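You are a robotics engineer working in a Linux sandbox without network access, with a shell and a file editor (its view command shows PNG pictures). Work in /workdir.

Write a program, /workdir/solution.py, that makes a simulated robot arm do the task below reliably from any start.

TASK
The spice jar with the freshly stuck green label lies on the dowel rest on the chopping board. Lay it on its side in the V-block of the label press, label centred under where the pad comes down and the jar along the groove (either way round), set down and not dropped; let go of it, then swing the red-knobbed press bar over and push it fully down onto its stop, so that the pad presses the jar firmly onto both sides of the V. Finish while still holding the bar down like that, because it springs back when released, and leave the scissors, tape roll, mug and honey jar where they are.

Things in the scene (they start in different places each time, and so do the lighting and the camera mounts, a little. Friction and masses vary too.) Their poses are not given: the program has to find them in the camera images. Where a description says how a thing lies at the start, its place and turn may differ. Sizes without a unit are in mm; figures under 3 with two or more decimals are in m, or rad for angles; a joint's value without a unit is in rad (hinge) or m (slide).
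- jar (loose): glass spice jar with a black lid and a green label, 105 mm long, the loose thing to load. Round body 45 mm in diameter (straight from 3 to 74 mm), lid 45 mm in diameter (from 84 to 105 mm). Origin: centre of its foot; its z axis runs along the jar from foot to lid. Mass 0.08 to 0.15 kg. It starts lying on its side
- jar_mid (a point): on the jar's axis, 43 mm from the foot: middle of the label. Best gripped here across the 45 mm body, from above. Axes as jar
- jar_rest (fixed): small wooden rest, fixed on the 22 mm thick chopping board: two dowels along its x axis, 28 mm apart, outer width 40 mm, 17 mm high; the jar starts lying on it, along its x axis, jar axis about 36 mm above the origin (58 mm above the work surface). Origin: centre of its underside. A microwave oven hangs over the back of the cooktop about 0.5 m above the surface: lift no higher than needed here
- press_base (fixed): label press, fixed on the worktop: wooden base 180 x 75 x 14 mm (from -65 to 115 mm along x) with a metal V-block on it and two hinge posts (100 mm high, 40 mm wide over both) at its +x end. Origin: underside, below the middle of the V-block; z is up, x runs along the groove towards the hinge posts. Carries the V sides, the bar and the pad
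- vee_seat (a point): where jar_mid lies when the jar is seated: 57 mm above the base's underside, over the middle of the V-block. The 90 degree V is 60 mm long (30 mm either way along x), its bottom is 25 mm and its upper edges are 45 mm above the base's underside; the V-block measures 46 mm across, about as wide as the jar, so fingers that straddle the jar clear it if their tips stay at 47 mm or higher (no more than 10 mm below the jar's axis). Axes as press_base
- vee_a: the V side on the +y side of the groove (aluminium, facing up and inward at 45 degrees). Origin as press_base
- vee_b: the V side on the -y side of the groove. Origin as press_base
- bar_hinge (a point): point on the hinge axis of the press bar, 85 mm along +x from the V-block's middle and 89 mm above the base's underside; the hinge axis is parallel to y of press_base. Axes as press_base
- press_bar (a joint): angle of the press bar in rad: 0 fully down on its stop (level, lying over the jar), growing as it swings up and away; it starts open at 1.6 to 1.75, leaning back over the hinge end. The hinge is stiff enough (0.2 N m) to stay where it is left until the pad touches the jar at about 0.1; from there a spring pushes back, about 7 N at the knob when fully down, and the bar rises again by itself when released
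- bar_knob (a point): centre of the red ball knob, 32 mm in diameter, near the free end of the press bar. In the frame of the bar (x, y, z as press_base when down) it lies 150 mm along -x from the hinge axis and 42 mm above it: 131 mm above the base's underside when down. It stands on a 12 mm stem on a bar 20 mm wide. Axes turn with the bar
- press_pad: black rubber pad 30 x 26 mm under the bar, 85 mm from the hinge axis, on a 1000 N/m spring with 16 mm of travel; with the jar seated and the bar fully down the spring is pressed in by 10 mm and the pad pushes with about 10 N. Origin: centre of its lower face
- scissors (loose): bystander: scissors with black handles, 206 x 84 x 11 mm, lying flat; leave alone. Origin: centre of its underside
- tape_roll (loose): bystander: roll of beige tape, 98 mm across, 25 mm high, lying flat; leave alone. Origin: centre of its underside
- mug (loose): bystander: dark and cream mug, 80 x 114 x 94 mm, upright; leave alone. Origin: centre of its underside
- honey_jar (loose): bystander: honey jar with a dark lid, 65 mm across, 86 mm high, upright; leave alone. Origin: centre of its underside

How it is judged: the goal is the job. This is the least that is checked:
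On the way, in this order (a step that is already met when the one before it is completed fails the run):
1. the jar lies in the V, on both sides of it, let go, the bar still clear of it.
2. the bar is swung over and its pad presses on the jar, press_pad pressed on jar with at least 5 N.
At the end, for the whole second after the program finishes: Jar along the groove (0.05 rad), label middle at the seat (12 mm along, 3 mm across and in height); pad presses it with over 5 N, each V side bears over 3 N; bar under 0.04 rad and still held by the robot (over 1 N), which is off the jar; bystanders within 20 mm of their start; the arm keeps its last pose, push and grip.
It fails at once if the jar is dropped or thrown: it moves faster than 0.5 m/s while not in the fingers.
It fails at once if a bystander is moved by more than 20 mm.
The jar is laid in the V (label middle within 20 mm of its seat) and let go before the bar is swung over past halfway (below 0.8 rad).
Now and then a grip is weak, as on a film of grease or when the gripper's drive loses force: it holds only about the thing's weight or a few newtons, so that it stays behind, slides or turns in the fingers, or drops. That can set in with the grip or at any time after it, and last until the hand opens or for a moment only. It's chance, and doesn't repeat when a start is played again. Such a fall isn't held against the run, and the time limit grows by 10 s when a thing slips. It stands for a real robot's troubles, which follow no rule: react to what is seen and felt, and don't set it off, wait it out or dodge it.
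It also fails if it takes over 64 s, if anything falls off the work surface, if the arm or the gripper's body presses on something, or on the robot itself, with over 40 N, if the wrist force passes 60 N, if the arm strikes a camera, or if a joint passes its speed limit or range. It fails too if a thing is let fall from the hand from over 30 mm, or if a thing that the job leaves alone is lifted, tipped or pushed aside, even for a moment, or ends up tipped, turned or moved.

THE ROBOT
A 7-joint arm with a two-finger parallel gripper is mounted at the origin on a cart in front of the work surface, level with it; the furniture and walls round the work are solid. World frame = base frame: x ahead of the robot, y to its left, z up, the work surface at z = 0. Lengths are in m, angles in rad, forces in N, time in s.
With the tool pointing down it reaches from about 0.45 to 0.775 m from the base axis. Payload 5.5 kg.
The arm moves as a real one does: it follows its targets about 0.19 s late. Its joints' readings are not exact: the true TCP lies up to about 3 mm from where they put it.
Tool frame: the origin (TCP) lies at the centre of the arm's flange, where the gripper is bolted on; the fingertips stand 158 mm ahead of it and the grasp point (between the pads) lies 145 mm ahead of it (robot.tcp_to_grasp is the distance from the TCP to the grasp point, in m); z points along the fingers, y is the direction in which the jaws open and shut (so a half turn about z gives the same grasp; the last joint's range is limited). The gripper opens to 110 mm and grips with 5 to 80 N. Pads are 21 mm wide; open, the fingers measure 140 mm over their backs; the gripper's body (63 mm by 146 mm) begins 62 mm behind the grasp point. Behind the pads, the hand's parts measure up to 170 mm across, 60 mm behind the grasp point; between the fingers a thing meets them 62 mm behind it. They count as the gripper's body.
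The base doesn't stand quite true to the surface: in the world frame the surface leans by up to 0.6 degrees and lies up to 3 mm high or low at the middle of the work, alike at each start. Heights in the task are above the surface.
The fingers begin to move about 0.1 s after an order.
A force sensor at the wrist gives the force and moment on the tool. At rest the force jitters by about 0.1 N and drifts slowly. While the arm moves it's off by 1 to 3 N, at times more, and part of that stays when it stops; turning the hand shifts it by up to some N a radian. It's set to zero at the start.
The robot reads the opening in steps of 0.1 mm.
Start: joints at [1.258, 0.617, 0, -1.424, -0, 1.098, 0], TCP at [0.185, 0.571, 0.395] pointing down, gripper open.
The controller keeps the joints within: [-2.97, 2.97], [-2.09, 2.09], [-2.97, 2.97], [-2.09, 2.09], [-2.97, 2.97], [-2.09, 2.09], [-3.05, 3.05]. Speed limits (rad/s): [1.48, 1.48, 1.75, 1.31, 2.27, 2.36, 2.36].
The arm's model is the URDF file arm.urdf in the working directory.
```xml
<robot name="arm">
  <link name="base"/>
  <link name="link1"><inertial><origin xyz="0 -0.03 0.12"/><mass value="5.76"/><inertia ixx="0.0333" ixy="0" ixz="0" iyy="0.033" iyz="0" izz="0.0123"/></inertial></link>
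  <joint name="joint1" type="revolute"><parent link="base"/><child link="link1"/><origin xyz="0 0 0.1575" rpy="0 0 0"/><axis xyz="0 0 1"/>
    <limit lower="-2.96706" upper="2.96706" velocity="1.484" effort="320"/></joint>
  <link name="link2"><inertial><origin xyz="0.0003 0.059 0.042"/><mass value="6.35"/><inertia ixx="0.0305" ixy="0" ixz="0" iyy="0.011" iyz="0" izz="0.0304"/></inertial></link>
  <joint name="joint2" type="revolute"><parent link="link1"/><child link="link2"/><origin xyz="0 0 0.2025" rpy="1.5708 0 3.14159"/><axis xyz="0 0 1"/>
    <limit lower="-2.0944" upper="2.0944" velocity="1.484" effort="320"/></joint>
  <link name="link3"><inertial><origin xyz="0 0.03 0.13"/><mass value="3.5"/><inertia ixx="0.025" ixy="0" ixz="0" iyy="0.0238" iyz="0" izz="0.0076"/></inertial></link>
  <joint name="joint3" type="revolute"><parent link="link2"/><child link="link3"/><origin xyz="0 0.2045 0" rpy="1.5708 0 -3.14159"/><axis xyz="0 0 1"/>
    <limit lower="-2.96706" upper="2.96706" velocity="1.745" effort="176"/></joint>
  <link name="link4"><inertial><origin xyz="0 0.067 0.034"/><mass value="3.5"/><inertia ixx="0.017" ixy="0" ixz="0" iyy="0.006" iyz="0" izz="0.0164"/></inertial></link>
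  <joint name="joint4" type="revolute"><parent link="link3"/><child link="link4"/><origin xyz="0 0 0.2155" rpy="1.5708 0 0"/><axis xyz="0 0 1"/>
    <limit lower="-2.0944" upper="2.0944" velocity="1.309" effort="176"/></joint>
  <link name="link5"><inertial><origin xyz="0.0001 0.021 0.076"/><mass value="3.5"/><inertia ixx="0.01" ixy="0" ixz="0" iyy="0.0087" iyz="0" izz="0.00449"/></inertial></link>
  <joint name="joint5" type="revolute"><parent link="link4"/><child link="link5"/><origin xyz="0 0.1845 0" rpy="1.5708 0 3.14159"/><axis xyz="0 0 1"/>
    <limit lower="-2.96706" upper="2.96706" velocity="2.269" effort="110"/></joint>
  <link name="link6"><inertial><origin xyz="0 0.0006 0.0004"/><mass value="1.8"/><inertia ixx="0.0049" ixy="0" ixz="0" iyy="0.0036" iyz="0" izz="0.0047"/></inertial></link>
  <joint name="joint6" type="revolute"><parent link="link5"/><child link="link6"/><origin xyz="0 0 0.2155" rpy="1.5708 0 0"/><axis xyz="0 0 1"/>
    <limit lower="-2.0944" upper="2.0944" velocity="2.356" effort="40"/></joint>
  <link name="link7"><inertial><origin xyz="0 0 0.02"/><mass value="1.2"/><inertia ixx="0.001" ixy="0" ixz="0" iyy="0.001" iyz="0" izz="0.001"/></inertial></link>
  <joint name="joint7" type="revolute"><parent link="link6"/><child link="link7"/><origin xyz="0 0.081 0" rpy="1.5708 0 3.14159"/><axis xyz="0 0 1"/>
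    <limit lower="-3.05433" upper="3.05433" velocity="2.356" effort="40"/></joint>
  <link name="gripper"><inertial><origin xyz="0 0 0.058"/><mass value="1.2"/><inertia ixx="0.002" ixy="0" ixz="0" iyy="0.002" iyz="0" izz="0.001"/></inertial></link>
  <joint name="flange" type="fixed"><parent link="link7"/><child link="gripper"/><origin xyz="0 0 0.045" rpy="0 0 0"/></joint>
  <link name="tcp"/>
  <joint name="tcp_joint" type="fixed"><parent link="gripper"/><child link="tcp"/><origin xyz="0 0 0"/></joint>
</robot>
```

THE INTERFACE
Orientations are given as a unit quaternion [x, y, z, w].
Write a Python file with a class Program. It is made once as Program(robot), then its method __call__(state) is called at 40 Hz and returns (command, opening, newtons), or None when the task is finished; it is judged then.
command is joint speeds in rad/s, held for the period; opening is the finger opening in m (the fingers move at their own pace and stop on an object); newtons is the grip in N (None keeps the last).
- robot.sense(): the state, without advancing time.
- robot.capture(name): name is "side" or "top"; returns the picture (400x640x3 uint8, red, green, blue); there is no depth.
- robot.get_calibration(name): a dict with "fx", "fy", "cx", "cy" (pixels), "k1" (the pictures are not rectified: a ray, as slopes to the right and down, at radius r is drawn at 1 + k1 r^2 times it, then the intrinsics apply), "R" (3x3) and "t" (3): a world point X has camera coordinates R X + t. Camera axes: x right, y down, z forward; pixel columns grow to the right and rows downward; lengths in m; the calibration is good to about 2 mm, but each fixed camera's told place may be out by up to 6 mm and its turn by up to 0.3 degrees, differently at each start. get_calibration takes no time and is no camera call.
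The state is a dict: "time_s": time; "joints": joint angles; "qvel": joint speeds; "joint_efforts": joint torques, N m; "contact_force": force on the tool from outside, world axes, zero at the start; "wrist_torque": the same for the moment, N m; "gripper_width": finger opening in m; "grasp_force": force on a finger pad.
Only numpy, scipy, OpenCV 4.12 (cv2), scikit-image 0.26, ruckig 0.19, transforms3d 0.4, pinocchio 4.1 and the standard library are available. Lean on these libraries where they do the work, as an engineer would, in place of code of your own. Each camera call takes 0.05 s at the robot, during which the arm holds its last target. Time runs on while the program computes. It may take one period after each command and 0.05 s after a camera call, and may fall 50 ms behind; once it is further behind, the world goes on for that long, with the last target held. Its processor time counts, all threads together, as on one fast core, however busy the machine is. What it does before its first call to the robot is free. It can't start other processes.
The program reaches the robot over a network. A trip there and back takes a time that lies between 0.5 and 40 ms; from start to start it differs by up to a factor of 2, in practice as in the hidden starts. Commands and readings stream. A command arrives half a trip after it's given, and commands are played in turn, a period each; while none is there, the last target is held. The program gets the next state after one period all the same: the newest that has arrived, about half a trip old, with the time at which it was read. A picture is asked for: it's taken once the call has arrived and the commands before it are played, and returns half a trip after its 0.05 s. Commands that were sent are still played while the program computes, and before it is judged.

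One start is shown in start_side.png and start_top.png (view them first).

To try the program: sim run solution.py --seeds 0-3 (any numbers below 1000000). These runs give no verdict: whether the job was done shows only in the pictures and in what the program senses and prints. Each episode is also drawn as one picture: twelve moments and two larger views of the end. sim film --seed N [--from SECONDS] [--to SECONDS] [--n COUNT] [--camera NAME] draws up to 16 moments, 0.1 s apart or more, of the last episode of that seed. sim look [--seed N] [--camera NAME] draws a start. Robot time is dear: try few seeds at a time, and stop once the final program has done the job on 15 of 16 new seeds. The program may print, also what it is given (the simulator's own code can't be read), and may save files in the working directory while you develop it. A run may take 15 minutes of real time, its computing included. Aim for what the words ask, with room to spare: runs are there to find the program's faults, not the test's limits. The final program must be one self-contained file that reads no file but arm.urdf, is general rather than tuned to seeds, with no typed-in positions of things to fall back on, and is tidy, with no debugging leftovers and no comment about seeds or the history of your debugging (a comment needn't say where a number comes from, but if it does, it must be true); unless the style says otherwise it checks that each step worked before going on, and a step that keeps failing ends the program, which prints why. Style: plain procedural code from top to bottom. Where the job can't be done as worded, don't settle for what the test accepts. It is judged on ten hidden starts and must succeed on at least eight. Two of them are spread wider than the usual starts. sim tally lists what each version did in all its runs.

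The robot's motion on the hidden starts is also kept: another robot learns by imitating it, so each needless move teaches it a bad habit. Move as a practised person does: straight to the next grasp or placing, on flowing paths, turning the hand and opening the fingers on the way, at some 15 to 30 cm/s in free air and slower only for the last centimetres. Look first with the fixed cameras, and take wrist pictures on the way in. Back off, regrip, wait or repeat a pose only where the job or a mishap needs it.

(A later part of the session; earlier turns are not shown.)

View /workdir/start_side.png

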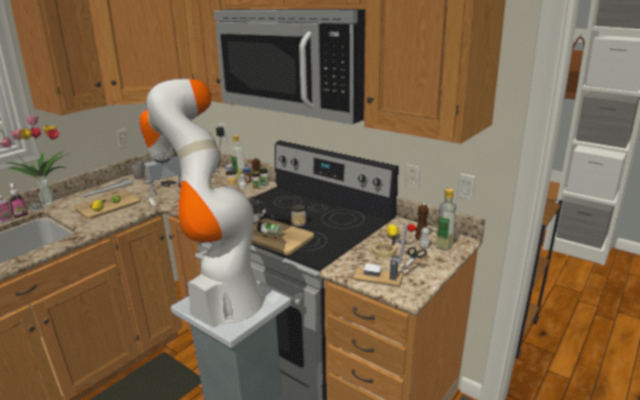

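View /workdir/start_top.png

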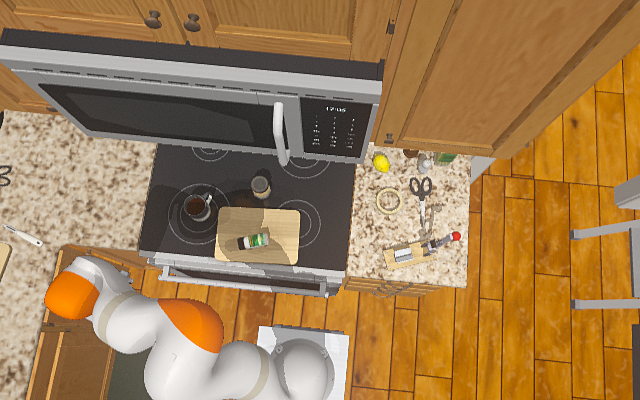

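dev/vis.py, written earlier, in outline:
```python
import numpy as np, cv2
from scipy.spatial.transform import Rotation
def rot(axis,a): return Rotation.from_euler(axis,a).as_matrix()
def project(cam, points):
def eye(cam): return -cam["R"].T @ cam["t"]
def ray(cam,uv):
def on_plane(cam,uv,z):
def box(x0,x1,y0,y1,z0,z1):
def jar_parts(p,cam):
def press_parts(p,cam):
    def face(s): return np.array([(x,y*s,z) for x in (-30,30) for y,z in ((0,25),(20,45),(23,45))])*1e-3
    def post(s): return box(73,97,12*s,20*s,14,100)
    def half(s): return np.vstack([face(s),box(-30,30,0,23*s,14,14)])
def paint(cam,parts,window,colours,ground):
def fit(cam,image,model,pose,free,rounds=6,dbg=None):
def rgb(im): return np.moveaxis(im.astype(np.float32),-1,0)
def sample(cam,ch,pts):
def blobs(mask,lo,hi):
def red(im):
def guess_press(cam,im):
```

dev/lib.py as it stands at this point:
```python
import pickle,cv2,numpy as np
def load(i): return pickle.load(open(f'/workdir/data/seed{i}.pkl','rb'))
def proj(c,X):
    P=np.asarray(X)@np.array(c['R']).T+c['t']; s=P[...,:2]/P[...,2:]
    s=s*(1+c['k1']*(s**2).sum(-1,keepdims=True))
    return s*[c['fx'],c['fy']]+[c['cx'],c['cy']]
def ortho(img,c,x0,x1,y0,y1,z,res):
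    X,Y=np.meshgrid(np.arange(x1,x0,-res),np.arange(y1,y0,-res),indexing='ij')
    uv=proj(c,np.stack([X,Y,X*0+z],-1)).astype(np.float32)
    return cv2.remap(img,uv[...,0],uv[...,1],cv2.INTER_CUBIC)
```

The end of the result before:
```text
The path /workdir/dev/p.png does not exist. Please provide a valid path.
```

```bash
cd /workdir/dev; cat > v2.py <<'E'
from vis import *
import pinocchio as pin
M=pin.buildModelFromUrdf("/workdir/arm.urdf");D=M.createData();TCP=M.getFrameId("tcp")
def fk(q):
    pin.framesForwardKinematics(M,D,q);T=D.oMf[TCP];return T.translation+.145*T.rotation[:,2],T.rotation.copy()
def faces(lims,view):
    c=box(*lims);out=[]
    for a in range(3):
        out.append(c[c[:,a]==(c[:,a].max() if view[a]>0 else c[:,a].min())])
    return out
S=dict(px0=74,px1=96,py=13,bar0=-165,barz0=10,barz1=20,padz=-11,hub=10,hz0=-137,fw=11,ft=15,l7r=48,l7z=-148,padt=4,padl=13)
def press_model(p0,cam):
    v=(eye(cam)-p0[:3])@rot("z",p0[3]);s=np.sign(v[1]);vb=v@rot("y",p0[4])
    slope=lambda s:np.array([(x,y*s,z) for x in (-30,30) for y,z in ((0,25),(20,45),(23,45))])*1e-3
    post=lambda s:box(S['px0'],S['px1'],S['py']*s,20*s,14,100)
    block=box(-30,30,-23,23,14,45)
    vee=[block,slope(-s),slope(s) if v[2]>abs(v[1]) else faces((-30,30,-23,23,14,45),v)[1],box(-30,30,-1,1,26,26)[:8 if v[2]>abs(v[1]) else 1]]
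    far=faces((-65,115,-37.5,37.5,0,14),v)+vee+[post(-s)]
    bar=[box(-100,-70,-13,13,-19.5,S['padz']),box(-S['hub'],S['hub'],-12,12,-S['hub'],S['hub'])]+faces((S['bar0'],8,-10,10,S['barz0'],S['barz1']),vb)
    ball=KNOB+.016*BALL
    def parts(p):
        R,B=rot("z",p[3]),rot("y",p[4])
        return [a@R.T+p[:3] for a in far+[b@B.T+HINGE for b in bar]+[post(s),ball@B.T+HINGE]]
    return parts
def hand_model(q,width,cam):
    g,R=fk(q);v=(eye(cam)-g)@R;s=np.sign(v[1]);w=width*500
    def finger(s):
        f=faces((-S['fw'],S['fw'],s*(w+S['padt']),s*(w+S['ft']),-62,13),v)[:2]
        pad=[box(-10.5,10.5,s*w,s*(w+S['padt']),-S['padl'],13)]
        return (pad+f if s*v[1]>0 else f+pad)+[box(-S['fw'],S['fw'],s*w,s*(w+30),-72,-60)]
    body=faces((-31.5,31.5,-73,73,S['hz0'],-62),v)
    cyl=np.array([(S['l7r']*c,S['l7r']*s_,z) for c,s_ in RING for z in (S['l7z'],-190)])*1e-3
    P=[a@R.T+g for a in finger(-s)+finger(s)+body+[cyl]]
    return lambda p:[a+p[:3] for a in P]
BANDS=[0,17,26,37,56,68,85,105]
def jar_model(p0,cam):
    P=[np.array([(x-43,22.5*c,22.5*s) for x in b for c,s in RING])*1e-3 for b in zip(BANDS,BANDS[1:])]
    if (eye(cam)-p0[:3])@rot("z",p0[3])[:,0]<0: P=P[::-1]
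    return lambda p:[a@R.T+p[:3] for R in [rot("z",p[3])@rot("y",p[4])] for a in P]
def labels(cam,parts,window):
    u0,v0,w,h=window
    canvas=np.zeros((h*SS,w*SS),np.uint8)
    for k,pts in enumerate(parts):
        uv=((project(cam,pts)-(u0,v0)+.5)*SS-.5)*16
        cv2.fillConvexPoly(canvas,cv2.convexHull(uv.round().astype(np.int32)),k+1,cv2.LINE_8,4)
    return canvas
def cover(cam,parts,window):
    w,h=window[2:];n=len(parts)+1
    cell=(np.arange(h*SS)[:,None]//SS*w+np.arange(w*SS)//SS)*n
    c=np.bincount((cell+labels(cam,parts,window)).ravel(),minlength=w*h*n).reshape(h,w,n).astype(np.float32)/SS**2
    return cv2.GaussianBlur(c,(0,0),cam["blur"])
def arm_hulls(cam,q):
    pin.forwardKinematics(M,D,q);o=[D.oMi[i].translation for i in (1,2,4,6)]
    return [np.vstack([a+.085*BALL,b+.085*BALL]) for a,b in zip(o,o[1:])]
def fit2(cam,image,model,pose,free,hide=(),rounds=8,dbg=None):
    pose=np.array(pose,float)
    uv=project(cam,np.vstack(model(pose)))
    u0,v0=np.maximum(uv.min(0).astype(int)-8,0);u1,v1=np.minimum(uv.max(0).astype(int)+9,image.shape[1::-1])
    window=(u0,v0,u1-u0,v1-v0)
    seen=cv2.GaussianBlur(image[v0:v1,u0:u1].astype(np.float32),(0,0),.6)
    clear=cover(cam,hide,window)[...,0]>.8 if len(hide) else True
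    for it in range(rounds):
        c=cover(cam,model(pose),window)
        near=(cv2.erode(c[...,0],np.ones((5,5)))<.5)&clear
        outside=((c[...,0]>.97)&clear).astype(np.float32)
        ground=cv2.GaussianBlur(seen*outside[...,None],(0,0),2.5)/(cv2.GaussianBlur(outside,(0,0),2.5)[...,None]+1e-6)
        ground=ground[near];A=c[near][:,1:];y=seen[near]-c[near][:,:1]*ground
        col=np.linalg.solve(A.T@A+.1*np.eye(A.shape[1]),A.T@y+.1*seen[near].mean(0))
        r=y-A@col;cost=(r**2).mean()
        W=np.linalg.cholesky(np.linalg.inv(np.cov(r.T)+16*np.eye(3)))
        r=r@W;w=1/np.sqrt(1+(r**2).sum(1,keepdims=True)/4)
        J=[]
        for d in free:
            dc=(cover(cam,model(pose+d),window)-cover(cam,model(pose-d),window))[near]/2
            J.append((w*((dc[:,1:]@col+dc[:,:1]*ground)@W)).ravel())
        J=np.array(J).T
        step=np.linalg.solve(J.T@J+.5*np.eye(len(free)),J.T@(w*r).ravel())
        pose+=np.clip(1.5*step,-3,3)@free
        if abs(step).max()<.06: break
    if dbg is not None:
        o=seen*0;o[near]=A@col+c[near][:,:1]*ground;dbg.append((seen,o,it))
    return pose,1-cost/seen[near].var(0).mean()
def across(cam,p,step=.002):
    v=p-eye(cam);h=np.cross(v,UP);h/=np.linalg.norm(h);u=np.cross(h,v);u/=np.linalg.norm(u)
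    return np.c_[np.array([h,u])*step,np.zeros((2,2))]
PF=np.diag([.0015,.0015,0,.015,.015])[[0,1,3,4]];JF=np.diag([.0015,.0015,0,.04,0])[[0,1,3]]
def shaped(mk,keys):
    def m(p):
        old=dict(S)
        for k,d in zip(keys,p[5:]): S[k]+=d
        r=mk()(p[:5]);S.update(old);return r
    return m
E
cat > tune.py <<'E'
from lib import load,pickle
from v2 import *
from scipy.linalg import block_diag
np.set_printoptions(suppress=True,precision=2,linewidth=170)
keys=['px0','px1','py','bar0','barz0','barz1','padz','hub'];R=[];R2=[]
for i in range(14):
    d=load(i);c=dict(d['top_cal'],blur=.7);im=d['top'][0];cs=dict(d['side_cal'],blur=1.2)
    g=guess_press(c,im)[1];p=fit2(c,im,press_model(g,c),g,PF)[0]
    R.append(fit2(c,im,shaped(lambda:press_model(p,c),keys),np.r_[p,[0]*8],block_diag(PF,2*np.eye(8)))[0][5:])
    F=np.vstack([across(cs,p[:3]),PF[3]]);ps=fit2(cs,d['side'][0],press_model(p,cs),p,F)[0]
    R2.append(fit2(cs,d['side'][0],shaped(lambda:press_model(p,cs),keys),np.r_[ps,[0]*8],block_diag(F,2*np.eye(8)))[0][5:])
print(keys)
for r in R,R2: print(np.median(r,0)+[S[k] for k in keys],np.std(r,0))
keys=['hz0','fw','ft','l7r','l7z','padt','padl']
d=pickle.load(open('../data/pass.pkl','rb'));cs=dict(d['side_cal'],blur=1.2);dbg=[]
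for P in d['pics']:
    q,w=P['st']['joints'],P['st']['gripper_width'];F=across(cs,fk(q)[0]);hide=arm_hulls(cs,q)
    p,ql=fit2(cs,P['side'],hand_model(q,w,cs),np.zeros(5),F,hide,dbg=dbg)
    r=fit2(cs,P['side'],shaped(lambda:hand_model(q,w,cs),keys),np.r_[p,[0]*7],block_diag(F,2*np.eye(7)),hide)[0]
    print(F[:,:3]@p[:3]/.002*1e3,ql,F[:,:3]@r[:3]/.002*1e3,r[5:]+[S[k] for k in keys])
up=lambda a,w,h,f:cv2.resize(cv2.copyMakeBorder(np.clip(a,0,255).astype(np.uint8),0,h,0,w,0)[:h,:w],None,fx=f,fy=f,interpolation=cv2.INTER_CUBIC)
cv2.imwrite('z.png',np.vstack([np.hstack([up(x[k],58,72,5) for x in dbg]) for k in (0,1)])[...,::-1])
for b in (.9,1.05,1.2,1.35,1.5):
    cs['blur']=b;print(b,fit2(cs,P['side'],hand_model(q,w,cs),p,F,hide)[1])
d=pickle.load(open('../data/pass.pkl','rb'))
for s,q in d['log'][::12]: print('%.2f'%s['time_s'],s['contact_force'],s['wrist_torque']*10,(fk(q)[0]-fk(s['joints'])[0])*1e3)
E
OMP_NUM_THREADS=1 python3 tune.py
```

View /workdir/dev/z.png

```text
['px0', 'px1', 'py', 'bar0', 'barz0', 'barz1', 'padz', 'hub']
[  73.81   96.66   13.24 -157.94   19.48   23.69  -10.06    3.76] [1.23 1.47 1.68 5.59 2.32 2.24 1.37 1.39]
[  75.37   96.04   13.02 -163.94   18.13   24.      0.22    7.42] [ 1.79  2.4   5.53  3.77  6.26  2.21 10.86  3.07]
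[0.71 4.85] 0.4715760968763475 [-0.71  6.5 ] [-135.58    8.72   22.76   46.66 -132.14    7.03    6.99]
[-7.22 11.99] 0.7053898824394536 [-9.27 13.22] [-128.22   20.8    21.99   49.84 -154.5     8.16   36.33]
[-8.03  6.22] 0.5762382247527361 [-7.39  8.84] [-131.23   13.44   13.58   47.02 -135.89    6.14    4.11]
[-4.88  6.59] 0.6259812013213638 [-6.09 11.97] [-125.64    9.14   13.54   48.32 -128.88    3.44    7.72]
[-2.53 12.66] 0.712502477871842 [-0.59 14.35] [-148.86   10.65   22.13   60.53 -154.56    2.66    5.16]
[-3.99  6.46] 0.6086543425310373 [-5.33  6.57] [-126.09   11.45   11.78   45.23 -156.82    5.78   14.71]
0.9 0.6304704372123864
1.05 0.6284480441881728
1.2 0.6128686342626937
1.35 0.5765157307165723
1.5 0.5450213243754308
0.00 [0. 0. 0.] [ 0.01  0.04 -0.02] [ 0. -0. -0.]
0.53 [-0.15  0.35  0.19] [0.23 0.21 0.06] [ 5.97 -7.49 -2.22]
0.83 [-0.56  0.45  0.52] [ 0.57  0.44 -0.05] [ 24.55 -30.81  -9.14]
1.13 [-0.54 -0.22  1.47] [0.5  0.41 0.02] [ 43.11 -55.   -16.2 ]
1.43 [ 0.31 -0.14 -1.95] [0.22 0.13 0.02] [ 51.44 -66.62 -19.5 ]
1.73 [ 0.35 -1.19 -0.85] [-0.23 -0.16 -0.02] [ 46.17 -60.25 -17.6 ]
2.03 [ 0.27 -0.15 -0.32] [-0.49 -0.48 -0.04] [ 29.61 -38.59 -11.31]
2.33 [ 0.89 -0.42 -0.67] [-0.55 -0.39  0.01] [  9.95 -12.86  -3.8 ]
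2.63 [ 0.07 -0.56 -0.04] [-0.07 -0.11  0.12] [ 0.83 -1.05 -0.32]
3.08 [-0.05 -0.14  0.07] [ 0.12  0.03 -0.07] [ 0.03 -0.03 -3.58]
3.38 [-0.69 -0.5   3.16] [-0.05  0.01 -0.03] [ -0.48  -0.19 -55.1 ]
3.67 [-0.64 -1.36 -1.37] [ 0.02  0.04 -0.02] [ -0.12  -0.04 -11.  ]
4.12 [-0.08 -0.26  0.15] [-0.01 -0.06  0.02] [-0.02  0.03  0.27]
4.42 [-0.89 -0.16 -2.3 ] [-0.11 -0.03  0.01] [ 0.12  0.08 40.05]
4.72 [ 0.56 -0.28  2.26] [ 0.03 -0.06  0.  ] [-0.43 -0.18 13.37]
5.03 [ 0.01 -0.29 -0.11] [0.02 0.05 0.06] [-0.08 -0.    0.73]
5.33 [ 0.17  0.31 -0.14] [ 0.16 -0.06 -0.02] [-0.13 -6.11 -0.05]
5.62 [-0.2   1.18  0.27] [ 0.72  0.01 -0.09] [ -0.49 -29.98  -0.47]
5.92 [-0.68 -0.55  0.42] [ 0.68 -0.03  0.01] [ -1.26 -59.42  -0.9 ]
6.22 [-0.53  0.58 -0.14] [ 0.32 -0.02 -0.02] [ -2.36 -81.06  -1.25]
6.53 [ 1.92 -1.28 -1.07] [ 0.03 -0.04 -0.04] [ -3.04 -87.47  -1.35]
6.83 [2.42 0.   0.56] [-0.29 -0.03 -0.06] [ -2.86 -76.38  -1.19]
7.12 [ 1.9  -0.92  0.29] [-0.52  0.05 -0.04] [ -1.86 -51.11  -0.8 ]
7.42 [-0.44 -2.36 -0.35] [-0.59 -0.01  0.03] [ -0.69 -21.37  -0.36]
7.72 [-0.02 -0.85 -0.67] [-0.34  0.02  0.01] [-0.03 -2.76 -0.03]
8.03 [ 0.06 -0.04  0.09] [-0.07 -0.06 -0.03] [-0.01 -0.14 -0.01]
8.32 [-0.03  0.07  1.23] [-0.01  0.06  0.01] [ -0.11   0.06 -21.66]
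8.62 [ 0.23 -0.31 -1.61] [-0.05  0.03 -0.03] [ -0.07   0.08 -12.91]
8.93 [ 0.02  0.02 -0.22] [-0.04  0.09 -0.01] [ 0.07  0.03 -0.78]
9.38 [ 0.23 -0.16 -1.43] [0.   0.04 0.03] [ 0.09 -0.02 29.51]
9.68 [ 0.86 -0.37 -0.95] [-0.05 -0.03 -0.11] [-0.51  0.37 78.26]
9.97 [ 0.21 -0.81  3.64] [ 0.02 -0.05  0.04] [-0.79  0.59 17.39]
10.28 [ 0.09 -0.21 -0.06] [ 0.03 -0.04  0.02] [-0.08  0.08  0.96]
10.72 [ 0.2   3.3  -0.03] [ 1.6  -0.05 -0.07] [ -2.68 -46.11  -1.32]
11.03 [-0.31 -0.07  0.78] [-0.17 -0.11 -0.04] [ -5.08 -65.84  -2.16]
11.32 [-0.88 -1.72 -0.49] [-0.96  0.14  0.1 ] [-0.65 -7.22 -0.24]
```

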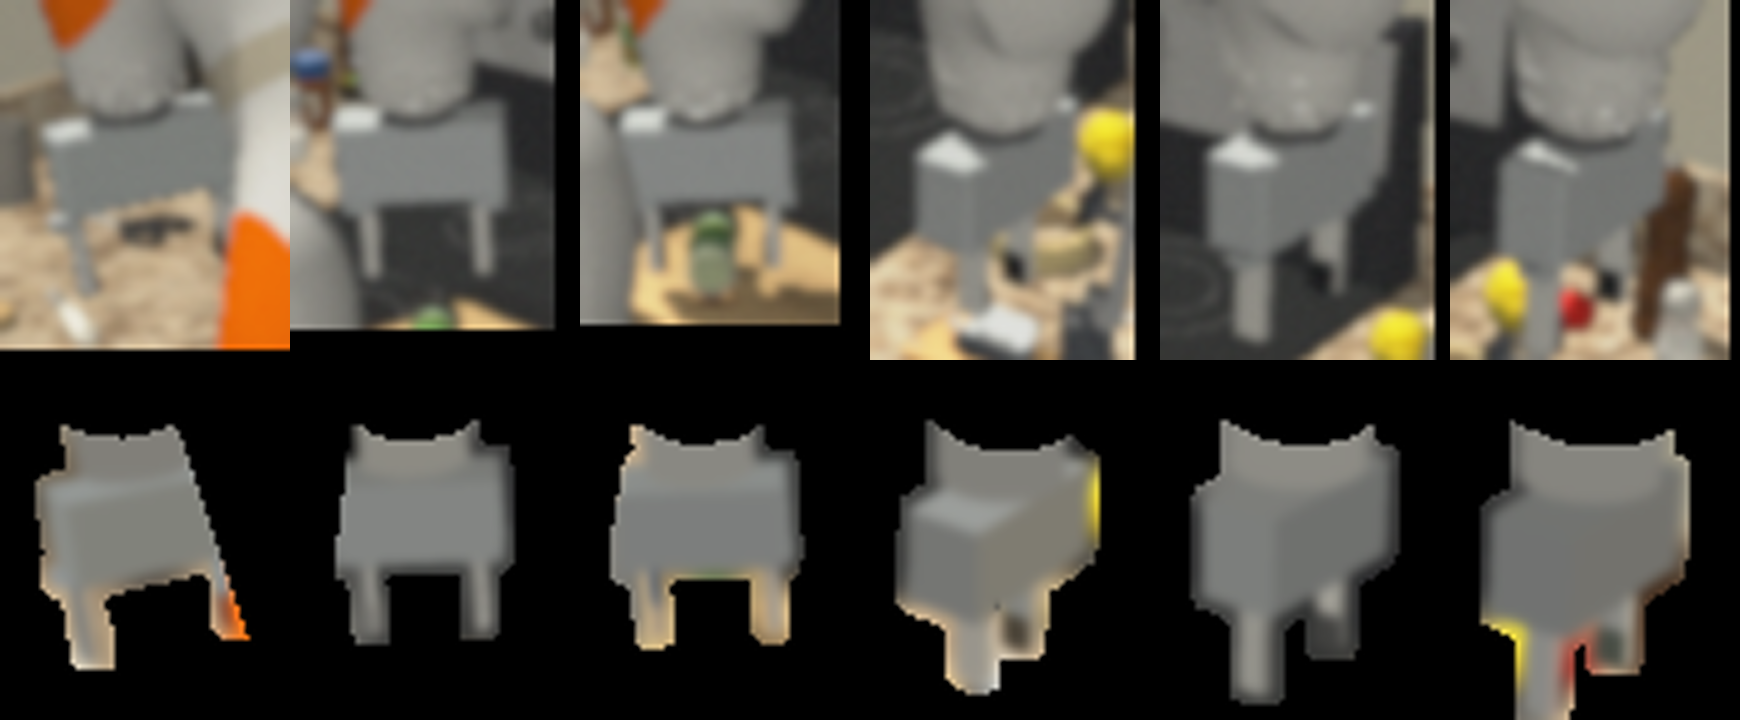

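```bash
cd /workdir/dev; cat > ov.py <<'E'
from lib import load,pickle
from v2 import *
S.update(hz0=-130)
d=pickle.load(open('../data/pass.pkl','rb'));cs=dict(d['side_cal'],blur=1.);T=[]
for P in d['pics']:
    q,w=P['st']['joints'],P['st']['gripper_width'];F=across(cs,fk(q)[0])
    p=np.array([-2,4])@F
    u,v=project(cs,fk(q)[0]).astype(int)-(28,42)
    im=cv2.resize(P['side'][v:v+52,u:u+56],None,fx=10,fy=10,interpolation=cv2.INTER_CUBIC)
    im=cv2.convertScaleAbs(im,alpha=1.4)
    o=im.copy()
    for a in hand_model(q,w,cs)(p): cv2.polylines(o,[cv2.convexHull(((project(cs,a)-(u,v)+.5)*10).astype(np.int32))],True,(255,0,0),1)
    T.append(np.vstack([im,o]))
cv2.imwrite('z.png',np.vstack([np.hstack(T[:3]),np.hstack(T[3:])])[...,::-1])
E
python3 ov.py
```

View /workdir/dev/z.png

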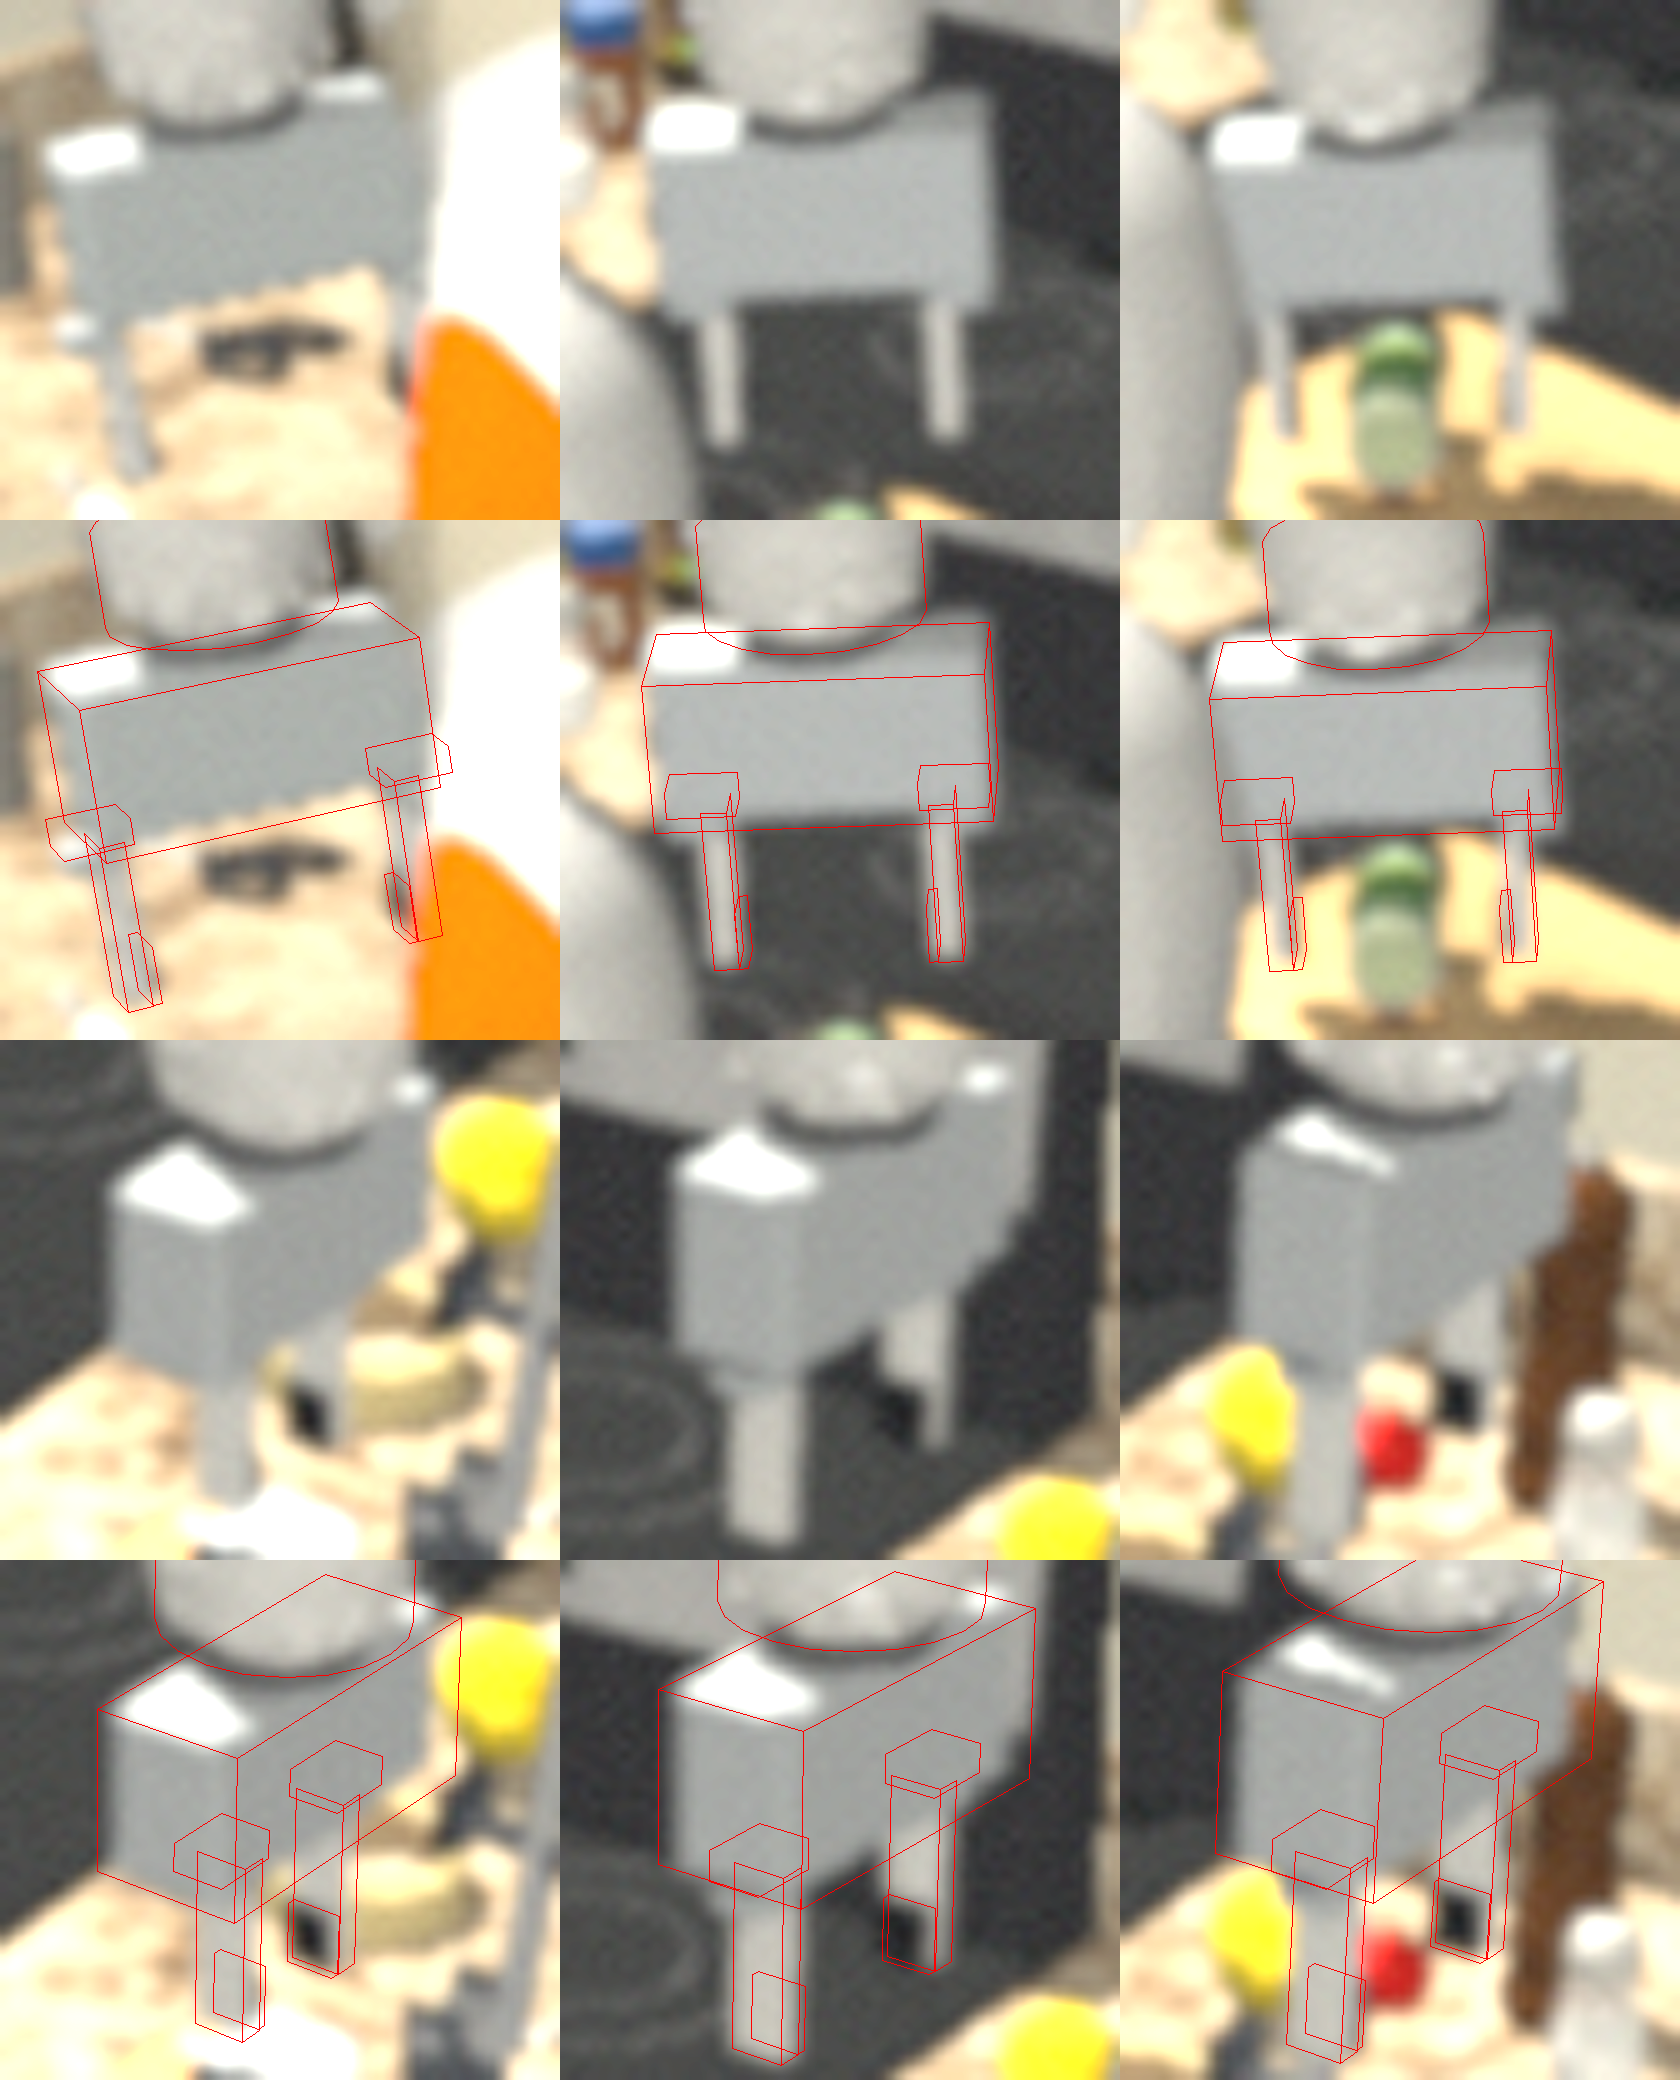

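```bash
cd /workdir/dev; python3 - <<'E'
s=open('v2.py').read()
s=s.replace("seen=cv2.GaussianBlur(image[v0:v1,u0:u1].astype(np.float32),(0,0),.6)","lin=lambda im:cv2.GaussianBlur(255*(im[v0:v1,u0:u1].astype(np.float32)/255)**cam['gamma'],(0,0),.6)\n    seen=lin(image)")
s=s.replace("hide=(),rounds=8,dbg=None","hide=(),rounds=8,dbg=None,back=None")
s=s.replace("        ground=ground[near];","        if back is not None: ground=lin(back)\n        ground=ground[near];")
s=s.replace("""        col=np.linalg.solve(A.T@A+.1*np.eye(A.shape[1]),A.T@y+.1*seen[near].mean(0))
        r=y-A@col;cost=(r**2).mean()""","""        g=((seen[near].mean(1,keepdims=True)+20)/80)**(1/cam['gamma']-1)
        col=np.linalg.solve(A.T@(g*g*A)+.1*np.eye(A.shape[1]),A.T@(g*g*y)+.1*seen[near].mean(0))
        r=g*(y-A@col);cost=(r**2).mean();rob=np.log(1+(r**2).mean(1)/25).mean()""")
s=s.replace("J.append((w*(","J.append((w*g*(")
s=s.replace("dbg.append((seen,o,it))","dbg.append((255*(seen/255)**(1/cam['gamma']),255*(o.clip(0)/255)**(1/cam['gamma']),it,rob))")
s=s.replace("px0=74,px1=96,py=13,bar0=-165,barz0=10,barz1=20,padz=-11,hub=10,hz0=-137,fw=11,ft=15,l7r=48,l7z=-148,padt=4,padl=13","px0=74,px1=96,py=13,bar0=-162,barz0=16,barz1=24,padz=-10,hub=6,hz0=-133,hz1=-68,hx=28,hy=72,fw=11,ft=15,l7r=46,l7z=-152,padt=3,padl=13,cw=16,cl=30,cz=-60,rr=33")
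a=s.index("    def finger(s)");b=s.index("    return lambda p:[a+p[:3]")
s=s[:a]+'''    def finger(s):
        f=[box(-S['fw'],S['fw'],s*(w+S['padt']),s*(w+S['ft']),-62,13)]
        pad=[box(-10.5,10.5,s*w,s*(w+S['padt']),-S['padl'],13)]
        return (pad+f if s*v[1]>0 else f+pad)+[box(-S['cw'],S['cw'],s*w,s*(w+S['cl']),-75,S['cz'])]
    f=faces((-S['hx'],S['hx'],-S['hy'],S['hy'],S['hz0'],S['hz1']),v)
    body=f[:2]+[box(-S['hx'],S['hx'],a*S['hy'],b*S['hy'],S['hz0'],S['hz0']) for a,b in ((-1,-.4),(-.4,.4),(.4,1))]
    cyl=lambda rz:np.array([(r*c,r*s_,z) for c,s_ in RING for r,z in rz])*1e-3
    P=[a@R.T+g for a in finger(-s)+finger(s)+body+[cyl([(S['rr'],S['hz0']),(S['rr'],-146)]),cyl([(S['rr'],-146),(S['l7r'],S['l7z']-8),(S['l7r'],-185)])]]
'''+s[b:]
open('v2.py','w').write(s)
E
cat > tune2.py <<'E'
from lib import load,pickle
from v2 import *
from scipy.linalg import block_diag
np.set_printoptions(suppress=True,precision=1,linewidth=170)
d=pickle.load(open('../data/pass.pkl','rb'));cs=dict(d['side_cal'],blur=1.15,gamma=2.2)
def run(usebg,dbg):
    out=[]
    for i,P in enumerate(d['pics']):
        q,w=P['st']['joints'],P['st']['gripper_width'];F=across(cs,fk(q)[0]);hide=arm_hulls(cs,q)
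        p,ql=fit2(cs,P['side'],hand_model(q,w,cs),np.array([-1.5,3.5])@F,F,hide,dbg=dbg,back=d['pics'][0 if i>2 else 5]['side'] if usebg else None)
        out.append(F[:,:3]@p[:3]/.002*1e3)
    return np.array(out)
def cost():
    dbg=[];run(1,dbg);return np.mean([x[3] for x in dbg])
c=cost()
for it in range(2):
  for k in ['blur','hz0','hz1','hx','hy','fw','ft','l7r','l7z','padt','padl','cw','cl','cz','rr']:
    T,st=(cs,.08) if k=='blur' else (S,2/(it+1))
    for sg in (1,-1):
        for _ in range(3):
            T[k]+=sg*st;c2=cost()
            if c2<c: c=c2
            else: T[k]-=sg*st;break
  print(c,S,cs['blur'])
print(run(0,[]).T);dbg=[];print(run(1,dbg).T)
up=lambda a,w,h,f:cv2.resize(cv2.copyMakeBorder(np.clip(a,0,255).astype(np.uint8),0,h,0,w,0)[:h,:w],None,fx=f,fy=f,interpolation=cv2.INTER_CUBIC)
cv2.imwrite('z.png',np.vstack([np.hstack([up(x[k],58,72,5) for x in dbg]) for k in (0,1)])[...,::-1])
E
OMP_NUM_THREADS=1 python3 tune2.py
```

View /workdir/dev/z.png

```text
0.6511541498440037 {'px0': 74, 'px1': 96, 'py': 13, 'bar0': -162, 'barz0': 16, 'barz1': 24, 'padz': -10, 'hub': 6, 'hz0': -133.0, 'hz1': -66.0, 'hx': 24.0, 'hy': 70.0, 'fw': 9.0, 'ft': 15.0, 'l7r': 44.0, 'l7z': -150.0, 'padt': 3.0, 'padl': 13.0, 'cw': 22.0, 'cl': 34.0, 'cz': -60.0, 'rr': 33.0} 0.9899999999999999
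0.5980378694780163 {'px0': 74, 'px1': 96, 'py': 13, 'bar0': -162, 'barz0': 16, 'barz1': 24, 'padz': -10, 'hub': 6, 'hz0': -133.0, 'hz1': -63.0, 'hx': 23.0, 'hy': 72.0, 'fw': 9.0, 'ft': 15.0, 'l7r': 45.0, 'l7z': -151.0, 'padt': 3.0, 'padl': 13.0, 'cw': 22.0, 'cl': 33.0, 'cz': -58.0, 'rr': 33.0} 0.9899999999999999
[[-5.3 -5.1 -5.2 -5.1 -4.7 -4.7]
 [10.2 11.2 10.1  7.7  7.9  7.2]]
[[-4.9 -5.3 -5.4 -5.6 -5.1 -5. ]
 [ 9.5 10.5 10.3  7.9  8.   7.3]]
```

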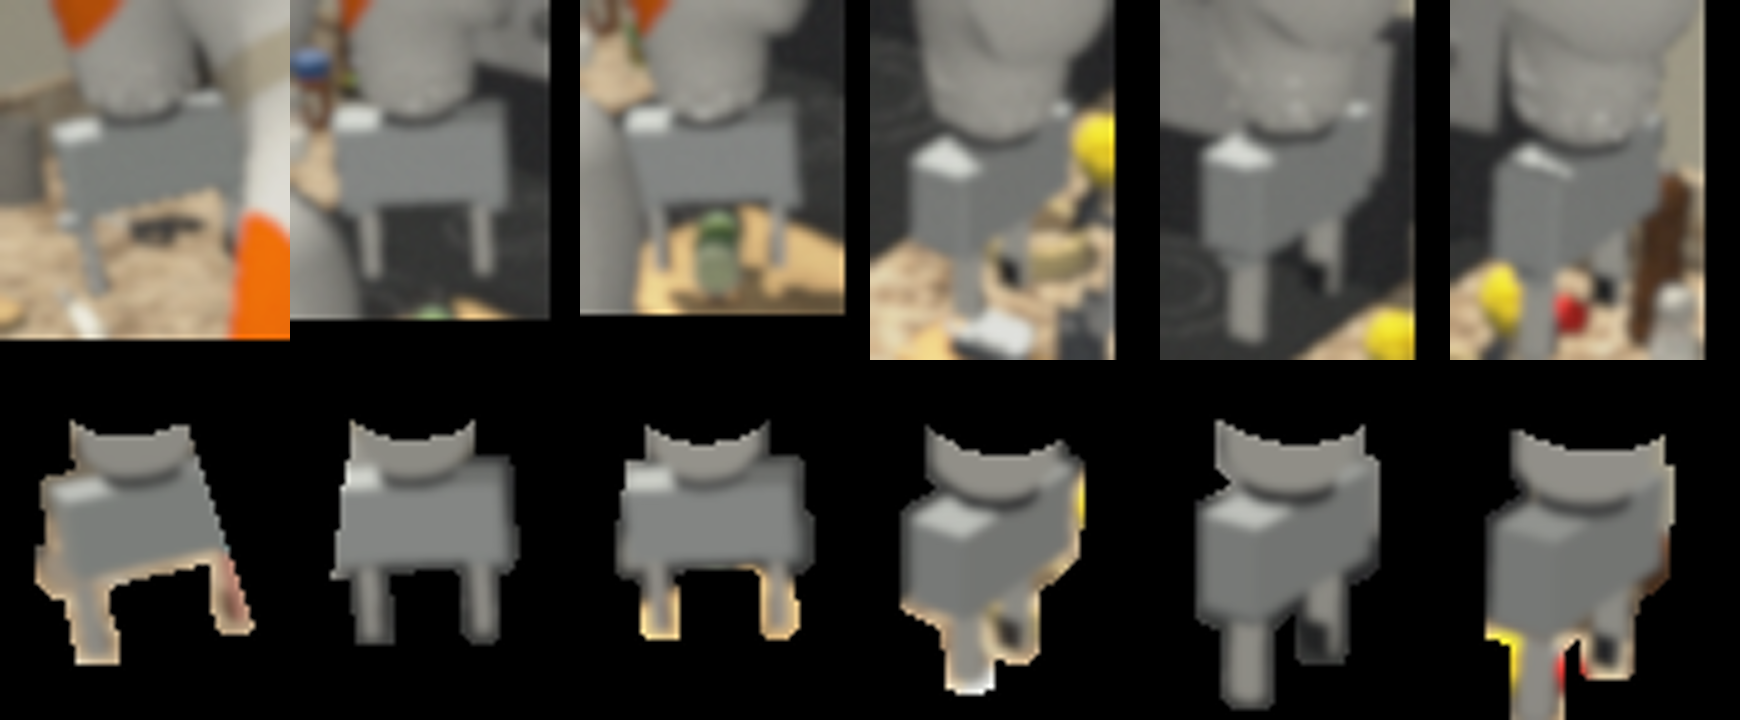

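```bash
cd /workdir/dev; sed -i "s/hz0=-133,hz1=-68,hx=28,hy=72,fw=11,ft=15,l7r=46,l7z=-152,padt=3,padl=13,cw=16,cl=30,cz=-60/hz0=-133,hz1=-63,hx=23,hy=72,fw=9,ft=15,l7r=45,l7z=-151,padt=3,padl=13,cw=22,cl=32,cz=-58/" v2.py
cat > tune3.py <<'E'
from lib import load,pickle,ortho
from v2 import *
import sys
np.set_printoptions(suppress=True,precision=1,linewidth=170)
DD=[load(i) for i in range(14)];B=dict(top=.65,side=1.,g=2.2)
G=[guess_press(d['top_cal'],d['top'][0])[1] for d in DD];GS=[None]*14
def run(dbg,idx=range(14),k=0):
    for i in idx:
        d=DD[i];c=dict(d['top_cal'],blur=B['top'],gamma=B['g']);cs=dict(d['side_cal'],blur=B['side'],gamma=2.2)
        p=G[i]=fit2(c,d['top'][k],press_model(G[i],c),G[i],PF,dbg=dbg)[0]
        s=p.copy()
        if GS[i] is not None: s[:3]=GS[i][:3]
        GS[i]=fit2(cs,d['side'][k],press_model(p,cs),s,across(cs,p[:3]),dbg=dbg)[0]
def cost():
    dbg=[];run(dbg,range(0,14,2));return np.mean([x[3] for x in dbg])
run([]);c=cost()
for k in ['top','side','g','px0','px1','py','bar0','barz0','barz1','padz','hub']:
    T,st=(B,.3 if k=='g' else .08) if k in B else (S,2)
    for sg in (1,-1):
        for _ in range(3):
            T[k]+=sg*st;c2=cost()
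            if c2<c-1e-3: c=c2
            else: T[k]-=sg*st;break
print(c,S,B);dbg=[];run(dbg)
O=[ortho(np.mean(d['top'],0).astype(np.float32),d['top_cal'],.35,1.1,-.65,.55,0,.002) for d in DD]
hp=lambda a:(lambda g:g-cv2.GaussianBlur(g,(0,0),6))(a.mean(2))
E=[]
for o in O:
    r=cv2.matchTemplate(hp(o)[178:332,408:552],hp(O[2])[190:320,420:540],cv2.TM_CCOEFF_NORMED)
    r=cv2.resize(r,None,fx=5,fy=5,interpolation=cv2.INTER_CUBIC);i=np.unravel_index(r.argmax(),r.shape)
    E.append([-(i[0]-62)*.4,-(i[1]-62)*.4])
E=np.array(E);E-=E.mean(0);R=[]
for i,d in enumerate(DD):
    cs=dict(d['side_cal'],blur=B['side'],gamma=2.2);q=d['state']['joints'];g=fk(q)[0];F=across(cs,g)
    h,ql=fit2(cs,d['side'][0],hand_model(q,.11,cs),np.zeros(5),F,arm_hulls(cs,q),rounds=12)
    du=project(cs,g+h[:3])-project(cs,g)
    P=G[i][:3]+[0,0,.06];F=across(cs,P)[:,:3]/.002
    uv=project(cs,GS[i][:3]+[0,0,.06])-du
    e=(P-on_plane(cs,uv,.06))[:2]*1e3
    hv=np.array([F[0,:2],[-F[0,1],F[0,0]]])
    R.append(hv@(e-E[i]));print(i,'%.2f'%ql,du,E[i],e,R[-1],G[i][3:]*1e3)
print(np.mean(R,0),np.std(R,0))
up=lambda a,w,h,f:cv2.resize(cv2.copyMakeBorder(np.clip(a,0,255).astype(np.uint8),0,h,0,w,0)[:h,:w],None,fx=f,fy=f,interpolation=cv2.INTER_CUBIC)
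cv2.imwrite('z.png',np.vstack([np.hstack([up(x[k],100 if n%2==0 else 76,76,3.4) for n,x in enumerate(dbg[a:a+6])]) for a in (0,18) for k in (0,1)])[...,::-1])
E
OMP_NUM_THREADS=1 python3 tune3.py
```

View /workdir/dev/z.png

```text
1.7769939093412377 {'px0': 74, 'px1': 98, 'py': 13, 'bar0': -162, 'barz0': 20, 'barz1': 24, 'padz': -10, 'hub': 6, 'hz0': -133, 'hz1': -63, 'hx': 23, 'hy': 72, 'fw': 9, 'ft': 15, 'l7r': 45, 'l7z': -151, 'padt': 3, 'padl': 13, 'cw': 22, 'cl': 32, 'cz': -58, 'rr': 33} {'top': 0.65, 'side': 1.0, 'g': 1.3}
0 0.82 [-0.8  0.8] [ 1.9 -1.9] [14.4  5.4] [ 0.6 14.4] [4619.3 1628.5]
1 0.78 [1.3 0.8] [-5.3  9.3] [ 2.7 15.4] [-0.8 10. ] [5080.7 1711.8]
2 0.82 [-1.6 -2.1] [6.3 0.9] [9.8 5.4] [-2.   5.3] [4657.3 1715.5]
3 0.80 [1.1 1.3] [ 0.7 -8.3] [ 1.5 -5.5] [-2.   2.1] [4904.9 1718.2]
4 0.80 [-0.9  0.5] [-10.1   0.9] [-0.6  9.1] [-1.8 12.3] [4648.9 1752.4]
5 0.82 [-1.4 -1. ] [-3.7 -0.7] [2.  7.4] [-3.8  9.1] [4749.9 1690.1]
6 0.74 [ 0.6 -1.6] [ 3.5 -4.3] [ 7.5 -0. ] [-1.7  5.5] [4802.2 1679. ]
7 0.88 [-1.9  0.2] [6.3 0.9] [8.3 5.5] [-2.8  4. ] [4725.2 1623.6]
8 0.74 [1.5 1.1] [-1.7 -3.9] [3.  5.4] [-5.   9.1] [5003.7 1630.9]
9 0.88 [-2.8  0. ] [7.1 0.1] [18.7 10.4] [-2.2 15.3] [4997.8 1685.3]
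10 0.71 [-1.8 -0.8] [-1.3  4.5] [8.7 9.2] [ 1. 11.] [4686.5 1766.2]
11 0.76 [-1.7 -1.5] [-10.1  -1.5] [-4.7  4.2] [-2.   7.5] [4633.4 1615.4]
12 0.87 [-2.6  0.8] [-0.1  3.7] [1.1 6.4] [-1.7  2.4] [4695.  1743.5]
13 0.85 [-0.4  0.5] [ 5.9 -0.3] [15.1  8.5] [-2.5 12.4] [4737.5 1730.1]
[-1.9  8.6] [1.5 4.1]
```

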